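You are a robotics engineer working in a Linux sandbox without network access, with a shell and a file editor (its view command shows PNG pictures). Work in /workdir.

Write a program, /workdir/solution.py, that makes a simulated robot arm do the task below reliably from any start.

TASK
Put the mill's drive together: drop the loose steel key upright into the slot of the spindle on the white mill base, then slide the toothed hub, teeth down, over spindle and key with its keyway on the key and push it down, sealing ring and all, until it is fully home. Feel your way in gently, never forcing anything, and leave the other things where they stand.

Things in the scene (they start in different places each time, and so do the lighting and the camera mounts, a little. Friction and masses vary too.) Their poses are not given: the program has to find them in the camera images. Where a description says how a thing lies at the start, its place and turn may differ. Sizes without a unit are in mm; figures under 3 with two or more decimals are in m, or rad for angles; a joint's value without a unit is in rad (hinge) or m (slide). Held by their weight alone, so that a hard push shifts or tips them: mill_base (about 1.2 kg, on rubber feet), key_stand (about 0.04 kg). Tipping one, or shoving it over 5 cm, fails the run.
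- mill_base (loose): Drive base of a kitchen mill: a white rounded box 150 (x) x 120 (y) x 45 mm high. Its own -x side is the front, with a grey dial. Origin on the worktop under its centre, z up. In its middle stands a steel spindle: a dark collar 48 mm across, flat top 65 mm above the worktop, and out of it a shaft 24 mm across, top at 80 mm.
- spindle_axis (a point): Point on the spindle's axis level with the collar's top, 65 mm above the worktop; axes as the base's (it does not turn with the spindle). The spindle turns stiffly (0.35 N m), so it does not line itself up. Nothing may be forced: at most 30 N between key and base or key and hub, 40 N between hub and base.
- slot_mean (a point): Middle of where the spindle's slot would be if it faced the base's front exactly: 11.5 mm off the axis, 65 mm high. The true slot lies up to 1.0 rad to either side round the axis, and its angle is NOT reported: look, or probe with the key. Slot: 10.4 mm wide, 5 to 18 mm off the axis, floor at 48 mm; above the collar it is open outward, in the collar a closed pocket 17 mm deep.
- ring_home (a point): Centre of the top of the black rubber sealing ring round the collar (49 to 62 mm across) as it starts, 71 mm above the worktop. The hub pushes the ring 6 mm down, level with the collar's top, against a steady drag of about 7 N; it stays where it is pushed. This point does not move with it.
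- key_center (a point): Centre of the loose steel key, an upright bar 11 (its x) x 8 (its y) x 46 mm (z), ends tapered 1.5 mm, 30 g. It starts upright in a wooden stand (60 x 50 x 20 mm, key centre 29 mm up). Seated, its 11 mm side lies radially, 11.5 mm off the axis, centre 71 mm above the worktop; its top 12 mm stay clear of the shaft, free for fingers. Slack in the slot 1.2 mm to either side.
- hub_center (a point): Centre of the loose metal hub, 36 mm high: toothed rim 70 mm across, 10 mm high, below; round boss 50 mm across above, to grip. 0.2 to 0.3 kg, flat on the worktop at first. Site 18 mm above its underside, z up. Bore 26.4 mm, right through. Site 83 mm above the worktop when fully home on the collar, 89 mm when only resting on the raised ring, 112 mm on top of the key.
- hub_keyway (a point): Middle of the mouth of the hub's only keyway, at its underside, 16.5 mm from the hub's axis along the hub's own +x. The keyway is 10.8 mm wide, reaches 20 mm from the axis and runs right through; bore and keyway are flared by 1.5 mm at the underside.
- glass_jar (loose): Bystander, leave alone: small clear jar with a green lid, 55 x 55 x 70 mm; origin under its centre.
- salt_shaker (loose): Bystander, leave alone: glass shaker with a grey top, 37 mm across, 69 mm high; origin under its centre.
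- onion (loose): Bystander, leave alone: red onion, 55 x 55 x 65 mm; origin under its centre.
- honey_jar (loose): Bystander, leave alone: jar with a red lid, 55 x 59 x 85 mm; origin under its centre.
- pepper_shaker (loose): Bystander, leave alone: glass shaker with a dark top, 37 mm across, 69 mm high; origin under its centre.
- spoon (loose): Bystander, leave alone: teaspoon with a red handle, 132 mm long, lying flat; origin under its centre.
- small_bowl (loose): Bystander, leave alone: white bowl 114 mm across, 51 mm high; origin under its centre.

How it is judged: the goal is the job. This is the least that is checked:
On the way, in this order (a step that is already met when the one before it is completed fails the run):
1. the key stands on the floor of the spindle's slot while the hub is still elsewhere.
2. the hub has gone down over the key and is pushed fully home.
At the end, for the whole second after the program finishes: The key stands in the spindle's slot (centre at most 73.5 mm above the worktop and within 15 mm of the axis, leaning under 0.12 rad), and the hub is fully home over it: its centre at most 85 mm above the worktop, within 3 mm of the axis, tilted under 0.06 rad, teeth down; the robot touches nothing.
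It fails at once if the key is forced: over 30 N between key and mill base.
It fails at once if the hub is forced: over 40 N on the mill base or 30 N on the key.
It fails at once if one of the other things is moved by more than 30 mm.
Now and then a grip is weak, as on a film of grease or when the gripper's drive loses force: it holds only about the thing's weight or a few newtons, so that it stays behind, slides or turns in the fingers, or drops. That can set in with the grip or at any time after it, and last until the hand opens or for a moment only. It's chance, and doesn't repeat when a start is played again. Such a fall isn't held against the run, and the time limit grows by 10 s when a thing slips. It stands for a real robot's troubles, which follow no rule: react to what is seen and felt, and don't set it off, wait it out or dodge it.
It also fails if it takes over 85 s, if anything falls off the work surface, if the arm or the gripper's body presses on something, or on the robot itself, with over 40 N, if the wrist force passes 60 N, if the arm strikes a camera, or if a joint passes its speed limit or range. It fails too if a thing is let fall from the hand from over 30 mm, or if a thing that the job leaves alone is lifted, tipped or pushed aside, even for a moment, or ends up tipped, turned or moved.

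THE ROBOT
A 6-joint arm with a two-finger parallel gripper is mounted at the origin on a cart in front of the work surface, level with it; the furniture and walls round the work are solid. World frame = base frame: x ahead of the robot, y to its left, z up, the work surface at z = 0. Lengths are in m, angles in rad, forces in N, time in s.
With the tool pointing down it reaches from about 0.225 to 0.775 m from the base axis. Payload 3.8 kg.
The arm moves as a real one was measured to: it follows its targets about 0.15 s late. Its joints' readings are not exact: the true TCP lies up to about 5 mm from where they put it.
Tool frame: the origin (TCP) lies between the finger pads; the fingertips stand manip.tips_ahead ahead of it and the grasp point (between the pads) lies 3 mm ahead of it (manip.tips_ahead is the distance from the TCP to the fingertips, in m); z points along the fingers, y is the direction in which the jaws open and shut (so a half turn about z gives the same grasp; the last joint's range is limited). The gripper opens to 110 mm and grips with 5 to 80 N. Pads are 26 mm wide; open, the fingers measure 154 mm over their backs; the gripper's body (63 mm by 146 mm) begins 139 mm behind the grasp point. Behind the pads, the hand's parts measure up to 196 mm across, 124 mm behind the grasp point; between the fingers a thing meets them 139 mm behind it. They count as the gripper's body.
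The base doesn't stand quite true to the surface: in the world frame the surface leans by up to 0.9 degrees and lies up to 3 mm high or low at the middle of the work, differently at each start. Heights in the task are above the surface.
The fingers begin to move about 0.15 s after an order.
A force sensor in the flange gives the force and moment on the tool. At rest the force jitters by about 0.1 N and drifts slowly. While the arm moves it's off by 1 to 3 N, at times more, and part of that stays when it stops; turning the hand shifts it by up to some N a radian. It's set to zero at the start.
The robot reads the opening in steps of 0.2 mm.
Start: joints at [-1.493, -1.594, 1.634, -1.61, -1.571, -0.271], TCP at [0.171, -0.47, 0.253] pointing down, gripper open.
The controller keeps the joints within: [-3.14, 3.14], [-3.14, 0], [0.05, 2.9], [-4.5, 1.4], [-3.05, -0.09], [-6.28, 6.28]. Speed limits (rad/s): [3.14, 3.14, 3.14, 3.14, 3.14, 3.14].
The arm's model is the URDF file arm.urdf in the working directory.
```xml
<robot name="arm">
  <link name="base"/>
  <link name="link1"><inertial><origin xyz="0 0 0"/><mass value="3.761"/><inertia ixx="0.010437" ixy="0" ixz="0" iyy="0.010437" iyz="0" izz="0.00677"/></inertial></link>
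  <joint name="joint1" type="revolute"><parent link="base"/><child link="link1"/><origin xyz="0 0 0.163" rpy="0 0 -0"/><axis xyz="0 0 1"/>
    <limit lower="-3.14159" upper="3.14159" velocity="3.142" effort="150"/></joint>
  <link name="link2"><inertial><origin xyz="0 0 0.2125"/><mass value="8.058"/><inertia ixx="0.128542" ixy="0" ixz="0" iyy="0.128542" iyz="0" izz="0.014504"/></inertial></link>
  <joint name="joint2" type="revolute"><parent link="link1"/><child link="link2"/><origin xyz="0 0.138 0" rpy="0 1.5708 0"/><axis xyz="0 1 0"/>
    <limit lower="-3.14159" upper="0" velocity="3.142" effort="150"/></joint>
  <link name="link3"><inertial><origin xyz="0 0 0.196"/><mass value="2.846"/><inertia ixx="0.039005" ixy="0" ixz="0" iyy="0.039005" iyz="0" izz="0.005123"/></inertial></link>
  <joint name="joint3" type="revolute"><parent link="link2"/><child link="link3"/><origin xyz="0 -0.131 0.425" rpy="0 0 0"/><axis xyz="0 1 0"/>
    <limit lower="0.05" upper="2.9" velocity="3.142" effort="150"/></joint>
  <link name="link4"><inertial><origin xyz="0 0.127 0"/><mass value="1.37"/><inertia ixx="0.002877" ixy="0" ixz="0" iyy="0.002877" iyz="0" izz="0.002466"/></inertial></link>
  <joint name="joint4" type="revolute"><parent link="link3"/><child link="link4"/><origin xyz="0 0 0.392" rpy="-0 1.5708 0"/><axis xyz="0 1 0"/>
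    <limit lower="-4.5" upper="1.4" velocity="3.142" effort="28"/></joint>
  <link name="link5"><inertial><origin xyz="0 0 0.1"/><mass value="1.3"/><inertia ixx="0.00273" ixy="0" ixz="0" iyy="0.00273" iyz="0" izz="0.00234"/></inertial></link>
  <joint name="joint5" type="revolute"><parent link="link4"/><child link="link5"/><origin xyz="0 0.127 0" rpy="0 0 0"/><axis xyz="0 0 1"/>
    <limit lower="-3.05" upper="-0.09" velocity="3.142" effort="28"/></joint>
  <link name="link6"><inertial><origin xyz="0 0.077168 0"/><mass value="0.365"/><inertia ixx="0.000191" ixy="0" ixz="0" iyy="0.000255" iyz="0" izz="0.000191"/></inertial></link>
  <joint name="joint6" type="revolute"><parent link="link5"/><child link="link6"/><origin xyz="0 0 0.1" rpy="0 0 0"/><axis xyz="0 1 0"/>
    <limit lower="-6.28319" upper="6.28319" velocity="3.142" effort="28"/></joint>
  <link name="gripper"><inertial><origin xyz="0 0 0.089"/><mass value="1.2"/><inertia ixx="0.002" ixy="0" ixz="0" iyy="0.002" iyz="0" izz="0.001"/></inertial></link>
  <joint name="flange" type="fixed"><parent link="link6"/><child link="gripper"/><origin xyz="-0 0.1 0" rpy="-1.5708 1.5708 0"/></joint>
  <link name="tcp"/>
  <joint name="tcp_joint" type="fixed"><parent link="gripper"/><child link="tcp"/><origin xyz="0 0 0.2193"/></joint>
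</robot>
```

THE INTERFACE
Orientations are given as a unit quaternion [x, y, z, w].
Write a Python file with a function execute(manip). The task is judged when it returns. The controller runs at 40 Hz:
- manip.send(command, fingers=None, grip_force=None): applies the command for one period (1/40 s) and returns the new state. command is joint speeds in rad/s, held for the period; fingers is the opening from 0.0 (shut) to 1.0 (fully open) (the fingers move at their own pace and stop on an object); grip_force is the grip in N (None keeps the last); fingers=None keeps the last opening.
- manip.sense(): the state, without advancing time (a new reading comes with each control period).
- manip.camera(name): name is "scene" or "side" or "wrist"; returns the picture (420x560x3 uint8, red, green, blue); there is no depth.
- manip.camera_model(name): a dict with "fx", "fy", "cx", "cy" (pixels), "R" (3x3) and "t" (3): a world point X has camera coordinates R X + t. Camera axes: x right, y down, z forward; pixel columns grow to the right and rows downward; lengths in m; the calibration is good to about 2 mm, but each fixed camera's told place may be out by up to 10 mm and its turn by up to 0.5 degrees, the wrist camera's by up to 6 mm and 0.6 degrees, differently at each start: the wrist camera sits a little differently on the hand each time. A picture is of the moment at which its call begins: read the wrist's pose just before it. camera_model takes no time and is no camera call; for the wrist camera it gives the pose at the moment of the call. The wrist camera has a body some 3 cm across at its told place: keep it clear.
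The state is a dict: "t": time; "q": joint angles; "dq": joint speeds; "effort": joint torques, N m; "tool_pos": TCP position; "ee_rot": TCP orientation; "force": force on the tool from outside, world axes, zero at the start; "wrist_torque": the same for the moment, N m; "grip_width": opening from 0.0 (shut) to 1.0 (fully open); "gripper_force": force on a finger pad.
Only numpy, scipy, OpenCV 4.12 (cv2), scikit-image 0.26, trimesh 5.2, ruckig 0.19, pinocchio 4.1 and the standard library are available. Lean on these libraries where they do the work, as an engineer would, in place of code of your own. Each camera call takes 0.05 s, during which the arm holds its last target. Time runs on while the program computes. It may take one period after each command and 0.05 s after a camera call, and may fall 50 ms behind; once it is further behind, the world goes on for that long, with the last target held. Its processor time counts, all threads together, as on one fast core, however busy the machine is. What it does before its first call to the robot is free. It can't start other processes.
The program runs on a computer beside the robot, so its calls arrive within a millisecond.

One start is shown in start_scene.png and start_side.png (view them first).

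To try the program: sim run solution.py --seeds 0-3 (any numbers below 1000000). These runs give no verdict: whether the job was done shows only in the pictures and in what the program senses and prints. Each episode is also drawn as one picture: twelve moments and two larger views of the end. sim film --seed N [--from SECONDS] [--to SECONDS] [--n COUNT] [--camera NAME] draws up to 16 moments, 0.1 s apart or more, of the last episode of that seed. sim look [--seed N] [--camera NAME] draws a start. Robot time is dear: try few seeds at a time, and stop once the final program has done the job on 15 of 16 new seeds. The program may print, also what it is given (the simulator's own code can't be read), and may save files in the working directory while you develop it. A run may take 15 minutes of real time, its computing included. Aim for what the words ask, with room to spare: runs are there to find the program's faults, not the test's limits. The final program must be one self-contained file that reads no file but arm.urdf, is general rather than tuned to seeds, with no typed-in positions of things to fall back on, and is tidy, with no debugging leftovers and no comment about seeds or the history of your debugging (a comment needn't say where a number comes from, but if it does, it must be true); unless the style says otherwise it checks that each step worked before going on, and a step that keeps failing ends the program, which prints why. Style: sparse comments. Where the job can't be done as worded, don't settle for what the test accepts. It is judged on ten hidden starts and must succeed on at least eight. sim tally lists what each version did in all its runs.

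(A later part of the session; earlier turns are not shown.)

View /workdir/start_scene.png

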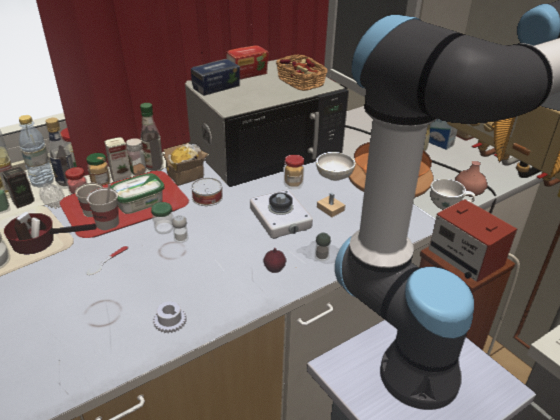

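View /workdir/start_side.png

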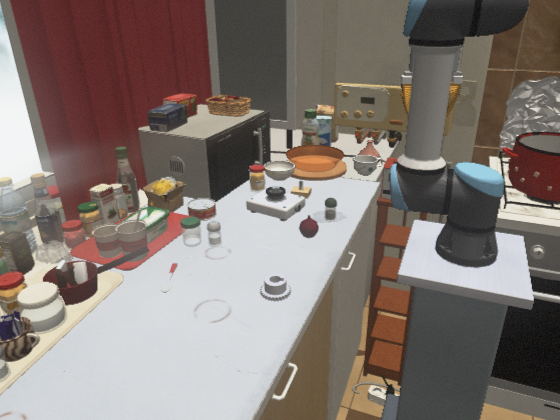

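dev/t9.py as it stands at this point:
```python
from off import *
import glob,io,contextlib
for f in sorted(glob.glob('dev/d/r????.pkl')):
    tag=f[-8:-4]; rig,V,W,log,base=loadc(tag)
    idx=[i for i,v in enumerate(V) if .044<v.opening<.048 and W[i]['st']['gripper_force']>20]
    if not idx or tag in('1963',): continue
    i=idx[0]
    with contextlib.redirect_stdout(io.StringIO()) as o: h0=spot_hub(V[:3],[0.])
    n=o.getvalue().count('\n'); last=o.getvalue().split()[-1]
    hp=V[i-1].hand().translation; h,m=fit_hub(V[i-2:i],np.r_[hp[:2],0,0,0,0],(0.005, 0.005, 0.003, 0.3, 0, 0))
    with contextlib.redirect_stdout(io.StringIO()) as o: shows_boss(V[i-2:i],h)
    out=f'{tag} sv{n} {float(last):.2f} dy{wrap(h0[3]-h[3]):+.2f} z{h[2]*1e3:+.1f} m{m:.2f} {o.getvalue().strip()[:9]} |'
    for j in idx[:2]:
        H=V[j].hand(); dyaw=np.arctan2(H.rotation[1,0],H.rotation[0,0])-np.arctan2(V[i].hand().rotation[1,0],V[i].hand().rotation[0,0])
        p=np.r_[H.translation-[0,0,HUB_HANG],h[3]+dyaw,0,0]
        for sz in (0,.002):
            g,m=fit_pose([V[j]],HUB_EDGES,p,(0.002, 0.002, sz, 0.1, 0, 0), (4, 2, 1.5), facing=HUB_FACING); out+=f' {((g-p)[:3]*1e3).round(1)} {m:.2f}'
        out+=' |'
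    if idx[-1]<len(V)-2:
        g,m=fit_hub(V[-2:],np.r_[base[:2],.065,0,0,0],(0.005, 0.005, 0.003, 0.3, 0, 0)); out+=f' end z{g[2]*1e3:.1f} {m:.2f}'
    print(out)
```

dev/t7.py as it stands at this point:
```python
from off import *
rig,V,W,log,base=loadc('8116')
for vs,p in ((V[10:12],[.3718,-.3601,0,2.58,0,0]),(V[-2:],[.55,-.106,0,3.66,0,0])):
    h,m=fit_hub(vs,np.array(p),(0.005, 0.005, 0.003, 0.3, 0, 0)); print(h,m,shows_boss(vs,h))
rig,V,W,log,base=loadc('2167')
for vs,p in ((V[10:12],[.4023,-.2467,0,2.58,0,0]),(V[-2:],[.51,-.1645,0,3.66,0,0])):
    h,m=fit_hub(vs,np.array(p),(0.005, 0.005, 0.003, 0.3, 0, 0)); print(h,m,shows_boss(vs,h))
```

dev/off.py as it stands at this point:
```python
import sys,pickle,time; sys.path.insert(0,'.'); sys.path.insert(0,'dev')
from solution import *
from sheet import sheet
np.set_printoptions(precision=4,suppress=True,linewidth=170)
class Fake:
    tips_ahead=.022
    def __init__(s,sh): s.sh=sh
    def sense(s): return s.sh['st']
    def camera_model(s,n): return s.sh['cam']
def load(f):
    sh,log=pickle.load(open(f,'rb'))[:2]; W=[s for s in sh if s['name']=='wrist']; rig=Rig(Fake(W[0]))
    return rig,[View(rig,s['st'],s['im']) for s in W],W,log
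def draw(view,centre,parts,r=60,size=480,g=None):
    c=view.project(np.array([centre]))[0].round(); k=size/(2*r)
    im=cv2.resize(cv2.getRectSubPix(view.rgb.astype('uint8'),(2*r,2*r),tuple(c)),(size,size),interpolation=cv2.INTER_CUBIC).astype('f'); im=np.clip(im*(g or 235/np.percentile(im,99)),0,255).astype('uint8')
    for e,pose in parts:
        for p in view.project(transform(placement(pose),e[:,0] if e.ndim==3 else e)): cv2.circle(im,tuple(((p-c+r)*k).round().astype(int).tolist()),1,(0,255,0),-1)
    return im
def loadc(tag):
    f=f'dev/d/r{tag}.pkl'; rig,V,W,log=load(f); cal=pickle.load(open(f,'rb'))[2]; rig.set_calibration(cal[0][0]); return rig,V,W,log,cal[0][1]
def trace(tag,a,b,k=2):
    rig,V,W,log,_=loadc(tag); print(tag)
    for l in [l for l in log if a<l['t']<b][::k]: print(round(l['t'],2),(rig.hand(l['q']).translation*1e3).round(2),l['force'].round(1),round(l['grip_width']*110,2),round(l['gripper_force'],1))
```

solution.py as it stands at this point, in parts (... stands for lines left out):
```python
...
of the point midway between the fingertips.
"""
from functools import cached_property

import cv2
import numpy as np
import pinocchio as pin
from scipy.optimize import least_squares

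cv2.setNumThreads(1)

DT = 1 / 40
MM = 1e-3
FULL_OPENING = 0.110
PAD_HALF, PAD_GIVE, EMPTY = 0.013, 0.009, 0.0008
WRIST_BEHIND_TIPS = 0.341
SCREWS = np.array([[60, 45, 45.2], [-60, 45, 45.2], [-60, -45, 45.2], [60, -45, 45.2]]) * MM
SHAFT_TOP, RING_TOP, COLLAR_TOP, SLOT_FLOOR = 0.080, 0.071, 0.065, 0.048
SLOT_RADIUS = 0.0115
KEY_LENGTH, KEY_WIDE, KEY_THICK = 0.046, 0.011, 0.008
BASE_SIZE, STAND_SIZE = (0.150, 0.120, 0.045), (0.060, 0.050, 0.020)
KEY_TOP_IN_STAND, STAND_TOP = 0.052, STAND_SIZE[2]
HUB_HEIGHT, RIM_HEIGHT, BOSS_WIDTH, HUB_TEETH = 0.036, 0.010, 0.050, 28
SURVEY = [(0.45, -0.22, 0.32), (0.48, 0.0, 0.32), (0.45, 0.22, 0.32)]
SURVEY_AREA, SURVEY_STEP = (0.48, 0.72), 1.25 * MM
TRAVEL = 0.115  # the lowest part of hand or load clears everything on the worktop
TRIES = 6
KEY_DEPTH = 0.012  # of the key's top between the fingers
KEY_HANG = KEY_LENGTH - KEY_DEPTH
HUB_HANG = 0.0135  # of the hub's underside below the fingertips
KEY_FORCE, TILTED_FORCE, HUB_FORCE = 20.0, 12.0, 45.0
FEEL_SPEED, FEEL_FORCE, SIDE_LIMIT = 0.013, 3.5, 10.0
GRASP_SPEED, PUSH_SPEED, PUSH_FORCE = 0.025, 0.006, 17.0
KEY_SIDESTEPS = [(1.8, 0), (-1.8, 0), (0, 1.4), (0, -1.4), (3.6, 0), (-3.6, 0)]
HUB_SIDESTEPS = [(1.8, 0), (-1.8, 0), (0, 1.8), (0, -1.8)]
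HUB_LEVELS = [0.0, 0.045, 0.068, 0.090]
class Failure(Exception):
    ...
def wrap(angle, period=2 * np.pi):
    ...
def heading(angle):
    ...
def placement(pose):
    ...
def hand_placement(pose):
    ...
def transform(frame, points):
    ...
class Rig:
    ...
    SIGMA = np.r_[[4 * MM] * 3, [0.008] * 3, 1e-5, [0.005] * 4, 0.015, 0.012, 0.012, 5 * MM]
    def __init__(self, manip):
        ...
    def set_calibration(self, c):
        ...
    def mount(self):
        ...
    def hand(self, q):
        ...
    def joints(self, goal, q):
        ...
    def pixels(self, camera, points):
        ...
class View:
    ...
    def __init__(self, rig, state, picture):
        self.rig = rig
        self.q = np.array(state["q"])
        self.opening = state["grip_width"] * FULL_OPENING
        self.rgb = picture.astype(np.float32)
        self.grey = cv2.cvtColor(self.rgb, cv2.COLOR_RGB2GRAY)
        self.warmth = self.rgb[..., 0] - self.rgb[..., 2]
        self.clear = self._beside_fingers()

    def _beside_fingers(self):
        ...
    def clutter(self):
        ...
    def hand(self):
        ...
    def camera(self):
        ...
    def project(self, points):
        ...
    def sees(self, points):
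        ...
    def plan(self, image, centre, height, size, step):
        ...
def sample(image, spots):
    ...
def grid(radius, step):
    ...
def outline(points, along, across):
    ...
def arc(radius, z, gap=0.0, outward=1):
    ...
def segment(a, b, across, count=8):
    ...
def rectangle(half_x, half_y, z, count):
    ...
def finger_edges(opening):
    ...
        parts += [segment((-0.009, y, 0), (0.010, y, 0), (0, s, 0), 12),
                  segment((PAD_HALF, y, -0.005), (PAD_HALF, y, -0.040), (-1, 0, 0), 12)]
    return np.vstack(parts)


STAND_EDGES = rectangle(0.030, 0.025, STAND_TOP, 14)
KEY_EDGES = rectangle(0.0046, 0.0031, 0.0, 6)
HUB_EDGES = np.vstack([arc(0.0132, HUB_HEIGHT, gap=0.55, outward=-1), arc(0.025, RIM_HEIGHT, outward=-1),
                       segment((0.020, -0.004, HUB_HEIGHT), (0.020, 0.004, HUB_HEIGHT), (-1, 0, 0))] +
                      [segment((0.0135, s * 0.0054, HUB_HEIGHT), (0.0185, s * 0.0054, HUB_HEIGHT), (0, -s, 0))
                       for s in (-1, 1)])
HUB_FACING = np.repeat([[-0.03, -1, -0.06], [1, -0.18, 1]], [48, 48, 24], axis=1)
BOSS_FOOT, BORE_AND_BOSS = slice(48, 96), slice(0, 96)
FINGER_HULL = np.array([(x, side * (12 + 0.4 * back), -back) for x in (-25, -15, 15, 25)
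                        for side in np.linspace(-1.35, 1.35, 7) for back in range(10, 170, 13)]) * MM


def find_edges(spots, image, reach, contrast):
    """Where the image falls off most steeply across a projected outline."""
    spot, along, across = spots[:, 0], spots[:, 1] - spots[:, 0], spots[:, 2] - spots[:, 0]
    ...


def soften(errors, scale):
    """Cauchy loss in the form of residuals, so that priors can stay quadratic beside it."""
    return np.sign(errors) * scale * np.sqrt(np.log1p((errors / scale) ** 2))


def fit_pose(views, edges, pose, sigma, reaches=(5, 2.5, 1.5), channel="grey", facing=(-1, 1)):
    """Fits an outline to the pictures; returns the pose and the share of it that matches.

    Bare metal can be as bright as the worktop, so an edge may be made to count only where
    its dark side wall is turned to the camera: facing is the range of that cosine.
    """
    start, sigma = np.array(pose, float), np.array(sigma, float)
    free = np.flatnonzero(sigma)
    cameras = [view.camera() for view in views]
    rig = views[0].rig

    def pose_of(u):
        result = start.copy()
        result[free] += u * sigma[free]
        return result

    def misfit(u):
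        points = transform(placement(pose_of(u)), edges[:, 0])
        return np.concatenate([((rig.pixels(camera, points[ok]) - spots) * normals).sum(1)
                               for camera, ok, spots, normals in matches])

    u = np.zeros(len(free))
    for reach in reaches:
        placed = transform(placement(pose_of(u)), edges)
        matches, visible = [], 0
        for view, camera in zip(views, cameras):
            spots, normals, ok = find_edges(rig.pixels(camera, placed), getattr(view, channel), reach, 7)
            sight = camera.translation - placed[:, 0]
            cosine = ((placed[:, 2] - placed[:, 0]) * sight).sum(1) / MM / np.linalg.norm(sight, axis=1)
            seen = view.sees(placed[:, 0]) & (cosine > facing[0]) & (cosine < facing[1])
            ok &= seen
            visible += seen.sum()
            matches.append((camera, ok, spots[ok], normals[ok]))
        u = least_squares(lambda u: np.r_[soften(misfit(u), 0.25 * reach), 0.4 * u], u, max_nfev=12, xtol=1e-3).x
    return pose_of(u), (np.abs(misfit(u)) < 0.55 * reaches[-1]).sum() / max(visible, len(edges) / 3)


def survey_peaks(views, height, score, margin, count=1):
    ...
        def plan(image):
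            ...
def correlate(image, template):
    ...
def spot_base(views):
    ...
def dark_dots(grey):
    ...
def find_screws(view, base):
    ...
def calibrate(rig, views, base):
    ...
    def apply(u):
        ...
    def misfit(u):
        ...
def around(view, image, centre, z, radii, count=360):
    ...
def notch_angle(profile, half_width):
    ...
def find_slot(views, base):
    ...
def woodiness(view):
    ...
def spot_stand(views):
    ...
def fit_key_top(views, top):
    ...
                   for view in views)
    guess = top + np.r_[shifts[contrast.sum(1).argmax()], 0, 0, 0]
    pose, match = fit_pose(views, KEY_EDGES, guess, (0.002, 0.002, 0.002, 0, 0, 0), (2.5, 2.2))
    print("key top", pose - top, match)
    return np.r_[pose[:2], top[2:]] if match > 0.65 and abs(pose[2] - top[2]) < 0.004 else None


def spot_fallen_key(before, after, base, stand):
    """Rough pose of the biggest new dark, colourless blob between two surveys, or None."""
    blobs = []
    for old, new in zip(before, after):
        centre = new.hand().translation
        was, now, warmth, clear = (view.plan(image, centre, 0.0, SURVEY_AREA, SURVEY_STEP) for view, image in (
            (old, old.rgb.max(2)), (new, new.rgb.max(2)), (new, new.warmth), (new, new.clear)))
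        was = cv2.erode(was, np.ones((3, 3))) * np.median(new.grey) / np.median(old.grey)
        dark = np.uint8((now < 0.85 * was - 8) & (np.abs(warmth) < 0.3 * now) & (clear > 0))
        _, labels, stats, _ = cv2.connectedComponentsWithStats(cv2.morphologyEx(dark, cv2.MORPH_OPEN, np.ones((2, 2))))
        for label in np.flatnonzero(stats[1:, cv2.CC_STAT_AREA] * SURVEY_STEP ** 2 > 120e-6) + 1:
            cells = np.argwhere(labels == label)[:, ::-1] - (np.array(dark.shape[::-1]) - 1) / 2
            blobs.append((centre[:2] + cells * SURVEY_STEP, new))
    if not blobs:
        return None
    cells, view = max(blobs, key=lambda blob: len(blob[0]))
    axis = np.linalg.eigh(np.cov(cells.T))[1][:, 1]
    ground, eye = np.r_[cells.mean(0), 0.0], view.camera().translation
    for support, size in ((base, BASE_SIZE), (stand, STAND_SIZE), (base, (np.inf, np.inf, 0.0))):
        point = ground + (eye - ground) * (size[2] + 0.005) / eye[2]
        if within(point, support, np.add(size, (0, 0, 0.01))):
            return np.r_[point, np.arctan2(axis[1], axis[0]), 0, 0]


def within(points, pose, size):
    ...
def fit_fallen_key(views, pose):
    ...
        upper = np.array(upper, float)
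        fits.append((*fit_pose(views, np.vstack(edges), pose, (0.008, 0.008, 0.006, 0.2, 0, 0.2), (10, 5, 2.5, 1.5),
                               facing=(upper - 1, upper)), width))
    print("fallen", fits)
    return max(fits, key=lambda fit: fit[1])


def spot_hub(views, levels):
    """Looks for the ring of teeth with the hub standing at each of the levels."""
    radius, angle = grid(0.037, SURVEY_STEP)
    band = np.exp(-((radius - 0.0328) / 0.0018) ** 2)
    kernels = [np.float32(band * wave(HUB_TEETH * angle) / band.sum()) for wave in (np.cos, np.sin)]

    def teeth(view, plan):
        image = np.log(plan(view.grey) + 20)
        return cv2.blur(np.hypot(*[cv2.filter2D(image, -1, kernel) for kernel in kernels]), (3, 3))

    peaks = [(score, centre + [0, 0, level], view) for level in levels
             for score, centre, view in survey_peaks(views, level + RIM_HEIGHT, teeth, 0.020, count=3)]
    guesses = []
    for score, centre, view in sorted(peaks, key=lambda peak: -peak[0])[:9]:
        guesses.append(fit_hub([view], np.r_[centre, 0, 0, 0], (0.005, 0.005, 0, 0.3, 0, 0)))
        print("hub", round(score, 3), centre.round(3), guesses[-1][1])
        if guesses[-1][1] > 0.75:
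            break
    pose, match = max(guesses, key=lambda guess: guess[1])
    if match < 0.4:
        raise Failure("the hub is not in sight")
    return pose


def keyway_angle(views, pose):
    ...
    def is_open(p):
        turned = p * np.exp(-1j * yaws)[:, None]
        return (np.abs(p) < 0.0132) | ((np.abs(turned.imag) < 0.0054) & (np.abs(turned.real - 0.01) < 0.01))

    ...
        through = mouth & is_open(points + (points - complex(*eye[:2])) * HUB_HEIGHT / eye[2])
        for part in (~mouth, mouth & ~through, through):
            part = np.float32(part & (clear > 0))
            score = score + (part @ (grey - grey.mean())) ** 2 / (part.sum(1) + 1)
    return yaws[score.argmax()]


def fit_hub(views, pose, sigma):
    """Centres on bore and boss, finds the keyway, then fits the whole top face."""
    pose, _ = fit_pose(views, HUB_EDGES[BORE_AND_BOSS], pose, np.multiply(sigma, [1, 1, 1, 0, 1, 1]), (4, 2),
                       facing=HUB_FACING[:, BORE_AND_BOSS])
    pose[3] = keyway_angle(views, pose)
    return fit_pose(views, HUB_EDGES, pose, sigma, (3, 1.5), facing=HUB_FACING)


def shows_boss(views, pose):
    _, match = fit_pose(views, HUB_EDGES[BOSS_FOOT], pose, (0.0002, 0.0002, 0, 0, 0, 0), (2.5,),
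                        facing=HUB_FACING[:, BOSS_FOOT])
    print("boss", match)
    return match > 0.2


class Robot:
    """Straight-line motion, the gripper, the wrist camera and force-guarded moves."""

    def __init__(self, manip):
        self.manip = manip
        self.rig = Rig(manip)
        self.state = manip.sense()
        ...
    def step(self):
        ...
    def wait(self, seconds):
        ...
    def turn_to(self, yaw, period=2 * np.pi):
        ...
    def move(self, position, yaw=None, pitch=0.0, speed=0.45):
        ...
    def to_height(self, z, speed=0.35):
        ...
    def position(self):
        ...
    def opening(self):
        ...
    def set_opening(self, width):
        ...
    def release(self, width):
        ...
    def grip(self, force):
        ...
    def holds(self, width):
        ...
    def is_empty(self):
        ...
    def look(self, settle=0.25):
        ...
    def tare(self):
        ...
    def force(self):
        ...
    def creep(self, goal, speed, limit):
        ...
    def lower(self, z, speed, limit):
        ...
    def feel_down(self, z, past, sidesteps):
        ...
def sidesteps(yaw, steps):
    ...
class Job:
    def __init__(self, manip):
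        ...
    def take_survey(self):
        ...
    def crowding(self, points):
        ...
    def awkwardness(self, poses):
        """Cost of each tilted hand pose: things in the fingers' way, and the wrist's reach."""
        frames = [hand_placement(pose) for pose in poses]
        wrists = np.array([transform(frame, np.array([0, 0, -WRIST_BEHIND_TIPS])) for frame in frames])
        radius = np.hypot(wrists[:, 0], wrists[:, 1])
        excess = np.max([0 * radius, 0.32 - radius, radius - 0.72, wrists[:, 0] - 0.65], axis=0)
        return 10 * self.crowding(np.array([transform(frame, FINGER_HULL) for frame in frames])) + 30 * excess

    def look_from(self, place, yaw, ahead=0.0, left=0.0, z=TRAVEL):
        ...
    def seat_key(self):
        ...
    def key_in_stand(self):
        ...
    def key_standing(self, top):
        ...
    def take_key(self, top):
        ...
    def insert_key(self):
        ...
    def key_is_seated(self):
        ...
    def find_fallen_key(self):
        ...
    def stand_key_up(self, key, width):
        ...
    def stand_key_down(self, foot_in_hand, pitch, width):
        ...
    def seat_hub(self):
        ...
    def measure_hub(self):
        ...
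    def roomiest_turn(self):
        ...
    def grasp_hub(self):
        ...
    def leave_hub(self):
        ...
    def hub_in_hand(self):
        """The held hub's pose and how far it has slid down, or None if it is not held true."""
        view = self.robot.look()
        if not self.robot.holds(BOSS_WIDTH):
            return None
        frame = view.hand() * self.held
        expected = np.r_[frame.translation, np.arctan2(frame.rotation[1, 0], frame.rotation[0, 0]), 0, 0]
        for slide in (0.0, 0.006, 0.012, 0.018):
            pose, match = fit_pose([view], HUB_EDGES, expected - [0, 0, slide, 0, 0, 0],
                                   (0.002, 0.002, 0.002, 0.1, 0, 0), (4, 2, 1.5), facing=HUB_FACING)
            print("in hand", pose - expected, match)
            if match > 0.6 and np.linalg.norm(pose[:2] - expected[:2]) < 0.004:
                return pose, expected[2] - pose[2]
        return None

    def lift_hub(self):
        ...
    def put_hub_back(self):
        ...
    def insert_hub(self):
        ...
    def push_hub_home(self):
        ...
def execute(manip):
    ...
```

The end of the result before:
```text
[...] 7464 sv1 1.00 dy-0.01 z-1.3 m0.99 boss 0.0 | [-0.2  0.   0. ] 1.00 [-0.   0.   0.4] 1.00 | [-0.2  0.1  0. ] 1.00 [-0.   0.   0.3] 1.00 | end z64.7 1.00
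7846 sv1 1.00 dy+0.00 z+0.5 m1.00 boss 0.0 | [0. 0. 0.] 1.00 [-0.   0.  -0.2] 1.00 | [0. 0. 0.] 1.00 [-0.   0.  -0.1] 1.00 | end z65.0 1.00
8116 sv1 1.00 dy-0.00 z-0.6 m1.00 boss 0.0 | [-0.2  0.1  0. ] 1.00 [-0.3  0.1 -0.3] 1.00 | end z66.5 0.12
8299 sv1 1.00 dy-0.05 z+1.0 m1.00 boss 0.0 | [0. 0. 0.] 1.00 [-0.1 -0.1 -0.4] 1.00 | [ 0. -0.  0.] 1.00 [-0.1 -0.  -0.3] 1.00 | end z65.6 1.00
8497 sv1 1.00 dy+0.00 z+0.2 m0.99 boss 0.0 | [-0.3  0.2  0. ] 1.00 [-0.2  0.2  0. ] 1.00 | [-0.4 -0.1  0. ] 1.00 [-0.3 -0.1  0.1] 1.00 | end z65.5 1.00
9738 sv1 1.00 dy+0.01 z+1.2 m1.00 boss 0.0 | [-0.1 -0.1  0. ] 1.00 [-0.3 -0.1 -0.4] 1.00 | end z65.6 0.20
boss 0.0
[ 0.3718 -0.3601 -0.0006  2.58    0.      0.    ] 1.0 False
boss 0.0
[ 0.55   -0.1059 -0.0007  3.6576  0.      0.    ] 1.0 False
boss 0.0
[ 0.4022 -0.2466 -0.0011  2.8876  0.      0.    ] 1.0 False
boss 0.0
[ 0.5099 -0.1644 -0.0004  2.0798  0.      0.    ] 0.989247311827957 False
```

```bash
cd /workdir; python3 - <<'E'
s=open('solution.py').read()
def rep(a,b,n=1):
    global s
    assert s.count(a)>=1,a
    s=s.replace(a,b)
a=s.index("HUB_EDGES = np.vstack"); b=s.index("FINGER_HULL")
s=s[:a]+'''BOSS_EDGES = arc(BOSS_WIDTH / 2, HUB_HEIGHT - 0.001)
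BORE_EDGES = arc(BORE_RADIUS, HUB_HEIGHT, gap=0.55, outward=-1)
HUB_EDGES = np.vstack(
    [BORE_EDGES, segment((KEYWAY_REACH, -0.004, HUB_HEIGHT), (KEYWAY_REACH, 0.004, HUB_HEIGHT), (-1, 0, 0))] +
    [segment((0.0135, s * KEYWAY_HALF, HUB_HEIGHT), (0.0185, s * KEYWAY_HALF, HUB_HEIGHT), (0, -s, 0)) for s in (-1, 1)])
BORE_FACING, BOSS_FACING = -0.04, 0.11
'''+s[b:]
rep("\nSURVEY = ","BORE_RADIUS, KEYWAY_HALF, KEYWAY_REACH = 0.0132, 0.0054, 0.020\n\nSURVEY = ")
rep("return (np.abs(p) < 0.0132) | ((np.abs(turned.imag) < 0.0054) & (np.abs(turned.real - 0.01) < 0.01))",
    "in_keyway = (np.abs(turned.imag) < KEYWAY_HALF) & (turned.real > 0) & (turned.real < KEYWAY_REACH)\n        return (np.abs(p) < BORE_RADIUS) | in_keyway")
a=s.index("def fit_hub"); b=s.index("class Robot")
s=s[:a]+'''def fit_hub(views, pose, sigma):
    """Centres on bore and boss, finds the keyway, then fits the bore with its keyway."""
    pose, _ = fit_pose(views, np.vstack([BORE_EDGES, BOSS_EDGES]), pose, np.multiply(sigma, [1, 1, 1, 0, 0, 0]), (4, 2),
                       facing=np.repeat([BORE_FACING, BOSS_FACING], [len(BORE_EDGES), len(BOSS_EDGES)]))
    pose[3] = keyway_angle(views, pose)
    return fit_pose(views, HUB_EDGES, pose, sigma, (3, 1.5), facing=BORE_FACING)


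def shows_boss(views, pose):
    _, match = fit_pose(views, BOSS_EDGES, pose, (0.0002, 0.0002, 0, 0, 0, 0), (3.5,), facing=BOSS_FACING)
    print("boss", match)
    return match > 0.2


'''+s[b:]
rep("facing=HUB_FACING)","facing=BORE_FACING)")
rep("facing=(-1, 1)):","facing=-1.0):")
rep("facing is the range of that cosine.","facing is the least cosine for that.")
rep("(cosine > facing[0]) & (cosine < facing[1])","(cosine > facing)")
a=s.index("def spot_fallen_key"); b=s.index("def spot_hub")
s=s[:a]+'''def spot_changes(before, after):
    """Places where the later survey shows something dark and colourless anew, biggest first."""
    blobs = []
    for old, new in zip(before, after):
        centre = new.hand().translation
        was, now, warmth, clear = (view.plan(image, centre, 0.025, SURVEY_AREA, SURVEY_STEP) for view, image in (
            (old, old.value), (new, new.value), (new, new.warmth), (new, new.clear)))
        was = cv2.erode(was, np.ones((3, 3))) * np.median(new.grey) / np.median(old.grey)
        dark = np.uint8((now < 0.85 * was - 8) & (np.abs(warmth) < 0.3 * now) & (clear > 0))
        _, _, stats, middles = cv2.connectedComponentsWithStats(cv2.morphologyEx(dark, cv2.MORPH_OPEN, np.ones((2, 2))))
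        places = centre[:2] + (middles[1:] - (np.array(dark.shape[::-1]) - 1) / 2) * SURVEY_STEP
        blobs += zip(stats[1:, cv2.CC_STAT_AREA] * SURVEY_STEP ** 2, places)
    return [np.r_[place, 0.0] for area, place in sorted(blobs, key=lambda blob: -blob[0]) if area > 60 * MM ** 2]


def within(points, pose, size):
    """Whether points lie in a box of the size that stands at the pose."""
    local = np.abs(transform(placement(pose).inverse(), points))
    return (local < np.multiply(size, (0.5, 0.5, 1))).all(-1)


def key_mask(view):
    """Narrow things darker than their ground, with a bright end face filled in."""
    ground = cv2.morphologyEx(view.value, cv2.MORPH_CLOSE, np.ones((29, 29), np.uint8))
    dark = np.uint8((view.value < 0.86 * ground) & (view.warmth < 0.3 * view.value))
    return cv2.morphologyEx(dark, cv2.MORPH_CLOSE, cv2.getStructuringElement(cv2.MORPH_ELLIPSE, (13, 13)))


def carve_key(views, place, solids):
    """Rough (centre, axis) of what the views agree on above the place, the likeliest first."""
    step = 0.002
    cells = np.stack(np.mgrid[-25:26, -25:26, 1:52], axis=-1) * step + place
    rows = cells.reshape(len(cells) ** 2, -1, 3)
    full = np.all([sample(key_mask(view) | (1 - view.clear), view.project(rows)) for view in views], axis=0)
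    full = full.reshape(cells.shape[:3])
    for pose, size in solids:
        full &= ~within(cells, pose, size)
    labels, count = ndimage.label(ndimage.binary_opening(full, np.ones((2, 2, 2))))
    guesses = []
    for label in np.argsort(-np.bincount(labels.ravel())[1:])[:3] + 1:
        points = cells[labels == label]
        guesses.append((points.mean(0), np.linalg.eigh(np.cov(points.T))[1][:, 2]))
    return guesses


def fit_key(views, frame, solids):
    """Fits the silhouette of the key, its long axis z: the placement and the share that matches."""
    rig, cameras = views[0].rig, [view.camera() for view in views]
    sigma = np.array([0.004, 0.004, 0.008, 0.2, 0.2, 0.4])

    def frame_of(u):
        return frame * pin.SE3(pin.exp3(u[3:] * sigma[3:]), u[:3] * sigma[:3])

    def misfit(u):
        placed = frame_of(u)
        return np.concatenate([((rig.pixels(camera, transform(placed, points)) - spots) * normals).sum(1)
                               for camera, points, spots, normals in matches])

    u = np.zeros(6)
    for reach in (7, 4, 2.5, 2):
        matches, visible, placed = [], 0, frame_of(u)
        for view, camera in zip(views, cameras):
            corners = rig.pixels(camera, transform(placed, KEY_CORNERS))
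            hull = KEY_CORNERS[cv2.convexHull(np.float32(corners), returnPoints=False)[:, 0]]
            edges = []
            for a, b in zip(hull, np.roll(hull, 1, axis=0)):
                shares = np.arange(0.0009, np.linalg.norm(b - a), 0.002)[:, None] / np.linalg.norm(b - a)
                points = a + shares * (b - a)
                edges.append(np.stack([points, points + b - a, 0 * points], axis=1))
            edges = np.vstack(edges)
            points = transform(placed, edges)
            spots, normals, ok = find_edges(rig.pixels(camera, points), -view.value, reach, 7)
            seen = view.sees(points[:, 0])
            for pose, size in solids:
                seen &= ~within(points[:, 0], pose, size)
            spots, normals, ok = find_edges(rig.pixels(camera, points), view.value, reach, 7)
            ok &= seen
            visible += seen.sum()
            matches.append((camera, edges[ok, 0], spots[ok], normals[ok]))
        u = least_squares(lambda u: np.r_[soften(misfit(u), 0.3 * reach), 0.4 * u], u, max_nfev=8, xtol=1e-2).x
    return frame_of(u), (np.abs(misfit(u)) < 0.8).sum() / max(visible, 40 * len(views))


def find_key(views, place, solids):
    """The key's placement however it lies near the place, or None."""
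    fits = []
    for centre, axis in carve_key(views, place, solids):
        across = np.cross(axis, [0.01, 0.02, 1.0])
        across /= np.linalg.norm(across)
        for roll in np.arange(4) * np.pi / 4:
            rotation = np.c_[across, np.cross(axis, across), axis] @ pin.exp3(np.array([0, 0, roll]))
            fits.append(fit_key(views, pin.SE3(rotation, centre), solids))
            print("fallen", centre, axis, fits[-1][0].translation, fits[-1][0].rotation[:, 2], fits[-1][1])
        if max(match for _, match in fits) > 0.7:
            break
    frame, match = max(fits, key=lambda fit: fit[1], default=(None, 0.0))
    return frame if match > 0.55 else None


'''+s[b:]
rep("            spots, normals, ok = find_edges(rig.pixels(camera, points), -view.value, reach, 7)\n","")
rep("from scipy.optimize","from scipy import ndimage\nfrom scipy.optimize")
rep("        self.warmth =","        self.value = np.maximum.reduce(cv2.split(self.rgb))\n        self.warmth =")
rep("BOSS_EDGES = arc(",'''KEY_CORNERS = np.array([(x * (KEY_WIDE / 2 - taper), y * (KEY_THICK / 2 - taper), z * (KEY_LENGTH / 2 - 0.0015 + taper))
                        for x in (-1, 1) for y in (-1, 1) for z in (-1, 1) for taper in (0, 0.0015)])
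BOSS_EDGES = arc(''')
open('solution.py','w').write(s)
E
python3 dev/t9.py | cut -c1-150; python3 dev/t7.py; cat > dev/t10.py <<'E'
from off import *
ims=[]
for tag,sv,cl,p in (('3132',slice(8,11),[12,14,15],None),('1308',slice(10,13),[13,14,12],None),('8037',slice(10,13),[15,16,10,11],[.382,-.194,0]),('5191',slice(10,13),[13,14],None)):
    rig,V,W,log,base=loadc(tag); st=spot_stand(V[:3]); after=sorted(V[sv],key=lambda v:v.hand().translation[1])
    ch=spot_changes(V[:3],after); print(tag,ch); p=ch[0] if p is None else np.array(p)
    t=time.process_time(); vs=[V[i] for i in cl]; k=find_key(vs,p,[(base,BASE_SIZE),(st,STAND_SIZE)]); print(time.process_time()-t)
    c=p+[0,0,.02]
    for v in vs[:2]:
        ims.append(draw(v,c,[] if k is None else [(transform(k,KEY_CORNERS),np.zeros(6))],45,400))
        q=v.project(c[None])[0].round(); ims.append(cv2.resize(cv2.getRectSubPix(key_mask(v)*255,(90,90),tuple(q)),(400,400))[...,None].repeat(3,2))
sheet(ims,'dev/m.png',4)
E
python3 dev/t10.py
```

View /workdir/dev/m.png

```text
boss 0.75
[ 0.3718 -0.3601 -0.0006  2.5812  0.      0.    ] 1.0 True
boss 0.0
[ 0.55   -0.1059 -0.0007  3.658   0.      0.    ] 1.0 False
boss 0.75
[ 0.4022 -0.2466 -0.0011  2.8877  0.      0.    ] 1.0 True
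boss 0.0
[ 0.5099 -0.1644 -0.0004  2.0797  0.      0.    ] 0.968421052631579 False
stand [np.float64(1.0)]
3132 [array([0.4305, 0.2321, 0.    ]), array([0.4311, 0.2397, 0.    ])]
fallen [0.425  0.2394 0.0101] [-0.9923  0.1231 -0.0127] [0.425  0.2393 0.0064] [-0.9651  0.1634  0.2045] 0.48148148148148145
fallen [0.425  0.2394 0.0101] [-0.9923  0.1231 -0.0127] [0.4248 0.2394 0.006 ] [-0.9933  0.1158 -0.0025] 0.9947368421052631
fallen [0.425  0.2394 0.0101] [-0.9923  0.1231 -0.0127] [0.4248 0.2394 0.0061] [-0.9933  0.1158 -0.0015] 0.9947368421052631
fallen [0.425  0.2394 0.0101] [-0.9923  0.1231 -0.0127] [0.4248 0.2394 0.006 ] [-0.9933  0.1158 -0.0013] 0.9947368421052631
0.21570866499999997
stand [np.float64(1.0)]
1308 [array([ 0.5047, -0.0512,  0.    ]), array([ 0.5031, -0.0569,  0.    ]), array([ 0.5057, -0.0559,  0.    ])]
fallen [ 0.521  -0.0972  0.0699] [-0.2028 -0.0332 -0.9787] [ 0.5192 -0.0958  0.0564] [-0.3492 -0.0429 -0.9361] 0.427536231884058
fallen [ 0.521  -0.0972  0.0699] [-0.2028 -0.0332 -0.9787] [ 0.5205 -0.102   0.0445] [-0.3144 -0.0567 -0.9476] 0.18333333333333332
fallen [ 0.521  -0.0972  0.0699] [-0.2028 -0.0332 -0.9787] [ 0.5199 -0.0989  0.0545] [-0.5162 -0.0159 -0.8563] 0.4090909090909091
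fallen [ 0.521  -0.0972  0.0699] [-0.2028 -0.0332 -0.9787] [ 0.518  -0.0994  0.0502] [-0.4796 -0.0235 -0.8771] 0.48333333333333334
fallen [ 0.5023 -0.0602  0.0259] [-0.0112 -0.005   0.9999] [ 0.5025 -0.0592  0.0289] [-0.0078 -0.1122  0.9937] 0.6077348066298343
fallen [ 0.5023 -0.0602  0.0259] [-0.0112 -0.005   0.9999] [ 0.5022 -0.0593  0.0253] [-0.0005 -0.004   1.    ] 0.7916666666666666
fallen [ 0.5023 -0.0602  0.0259] [-0.0112 -0.005   0.9999] [ 0.5025 -0.0592  0.0264] [-0.0216 -0.0358  0.9991] 0.6740331491712708
fallen [ 0.5023 -0.0602  0.0259] [-0.0112 -0.005   0.9999] [ 0.5034 -0.06    0.0224] [-0.0076  0.0046  1.    ] 0.6758620689655173
0.3863659150000003
stand [np.float64(1.0)]
8037 []
fallen [ 0.3848 -0.1895  0.0358] [-0.1161 -0.2705 -0.9557] [ 0.3844 -0.191   0.0291] [-0.0688 -0.2579 -0.9637] 0.823170731707317
fallen [ 0.3848 -0.1895  0.0358] [-0.1161 -0.2705 -0.9557] [ 0.3844 -0.1908  0.0294] [-0.07   -0.2576 -0.9637] 0.8292682926829268
fallen [ 0.3848 -0.1895  0.0358] [-0.1161 -0.2705 -0.9557] [ 0.3844 -0.1911  0.0286] [-0.0677 -0.2685 -0.9609] 0.6341463414634146
fallen [ 0.3848 -0.1895  0.0358] [-0.1161 -0.2705 -0.9557] [ 0.3844 -0.1908  0.0299] [-0.0693 -0.292  -0.9539] 0.6441717791411042
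0.23260506399999992
stand [np.float64(1.0)]
5191 [array([0.5485, 0.0779, 0.    ]), array([0.5493, 0.0712, 0.    ]), array([0.5452, 0.0705, 0.    ]), array([ 0.2871, -0.0309,  0.    ]), array([ 0.2871, -0.4692,  0.    ])]
fallen [0.5494 0.0645 0.0238] [ 0.0583 -0.3514  0.9344] [0.5504 0.0642 0.0099] [ 0.1732 -0.5244  0.8337] 0.23333333333333334
fallen [0.5494 0.0645 0.0238] [ 0.0583 -0.3514  0.9344] [0.5531 0.0571 0.0253] [ 0.1529 -0.4536  0.878 ] 0.24468085106382978
fallen [0.5494 0.0645 0.0238] [ 0.0583 -0.3514  0.9344] [0.55   0.0631 0.0196] [ 0.1141 -0.4341  0.8936] 0.5564516129032258
fallen [0.5494 0.0645 0.0238] [ 0.0583 -0.3514  0.9344] [0.5498 0.0638 0.0206] [ 0.12   -0.4699  0.8745] 0.5241935483870968
fallen [0.534  0.037  0.0512] [0.146  0.0455 0.9882] [0.534  0.037  0.0512] [0.146  0.0455 0.9882] 0.0
fallen [0.534  0.037  0.0512] [0.146  0.0455 0.9882] [0.5359 0.0391 0.049 ] [0.2817 0.1119 0.953 ] 0.075
fallen [0.534  0.037  0.0512] [0.146  0.0455 0.9882] [0.5399 0.0386 0.0853] [0.1741 0.0829 0.9812] 0.234375
fallen [0.534  0.037  0.0512] [0.146  0.0455 0.9882] [0.5293 0.038  0.0571] [0.2955 0.2541 0.9209] 0.375
fallen [0.5235 0.0489 0.055 ] [1. 0. 0.] [0.5255 0.0486 0.058 ] [ 0.9898 -0.0272 -0.14  ] 0.1134020618556701
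fallen [0.5235 0.0489 0.055 ] [1. 0. 0.] [0.5324 0.0502 0.0544] [ 0.9423  0.1695 -0.2888] 0.1574074074074074
fallen [0.5235 0.0489 0.055 ] [1. 0. 0.] [0.5198 0.0471 0.0556] [ 0.9161  0.2212 -0.3345] 0.16842105263157894
fallen [0.5235 0.0489 0.055 ] [1. 0. 0.] [0.5257 0.0493 0.0592] [0.9891 0.0782 0.1249] 0.18811881188118812
0.2848413110000001
Traceback (most recent call last):
  File "/workdir/dev/t9.py", line 17, in <module>
    g,m=fit_pose([V[j]],HUB_EDGES,p,(0.002, 0.002, sz, 0.1, 0, 0), (4, 2, 1.5), facing=HUB_FACING); out+=f' {((g-p)[:3]*1e3).round(1)} {m:.2f}'
                                                                                       ^^^^^^^^^^
NameError: name 'HUB_FACING' is not defined. Did you mean: 'HUB_HANG'?
```

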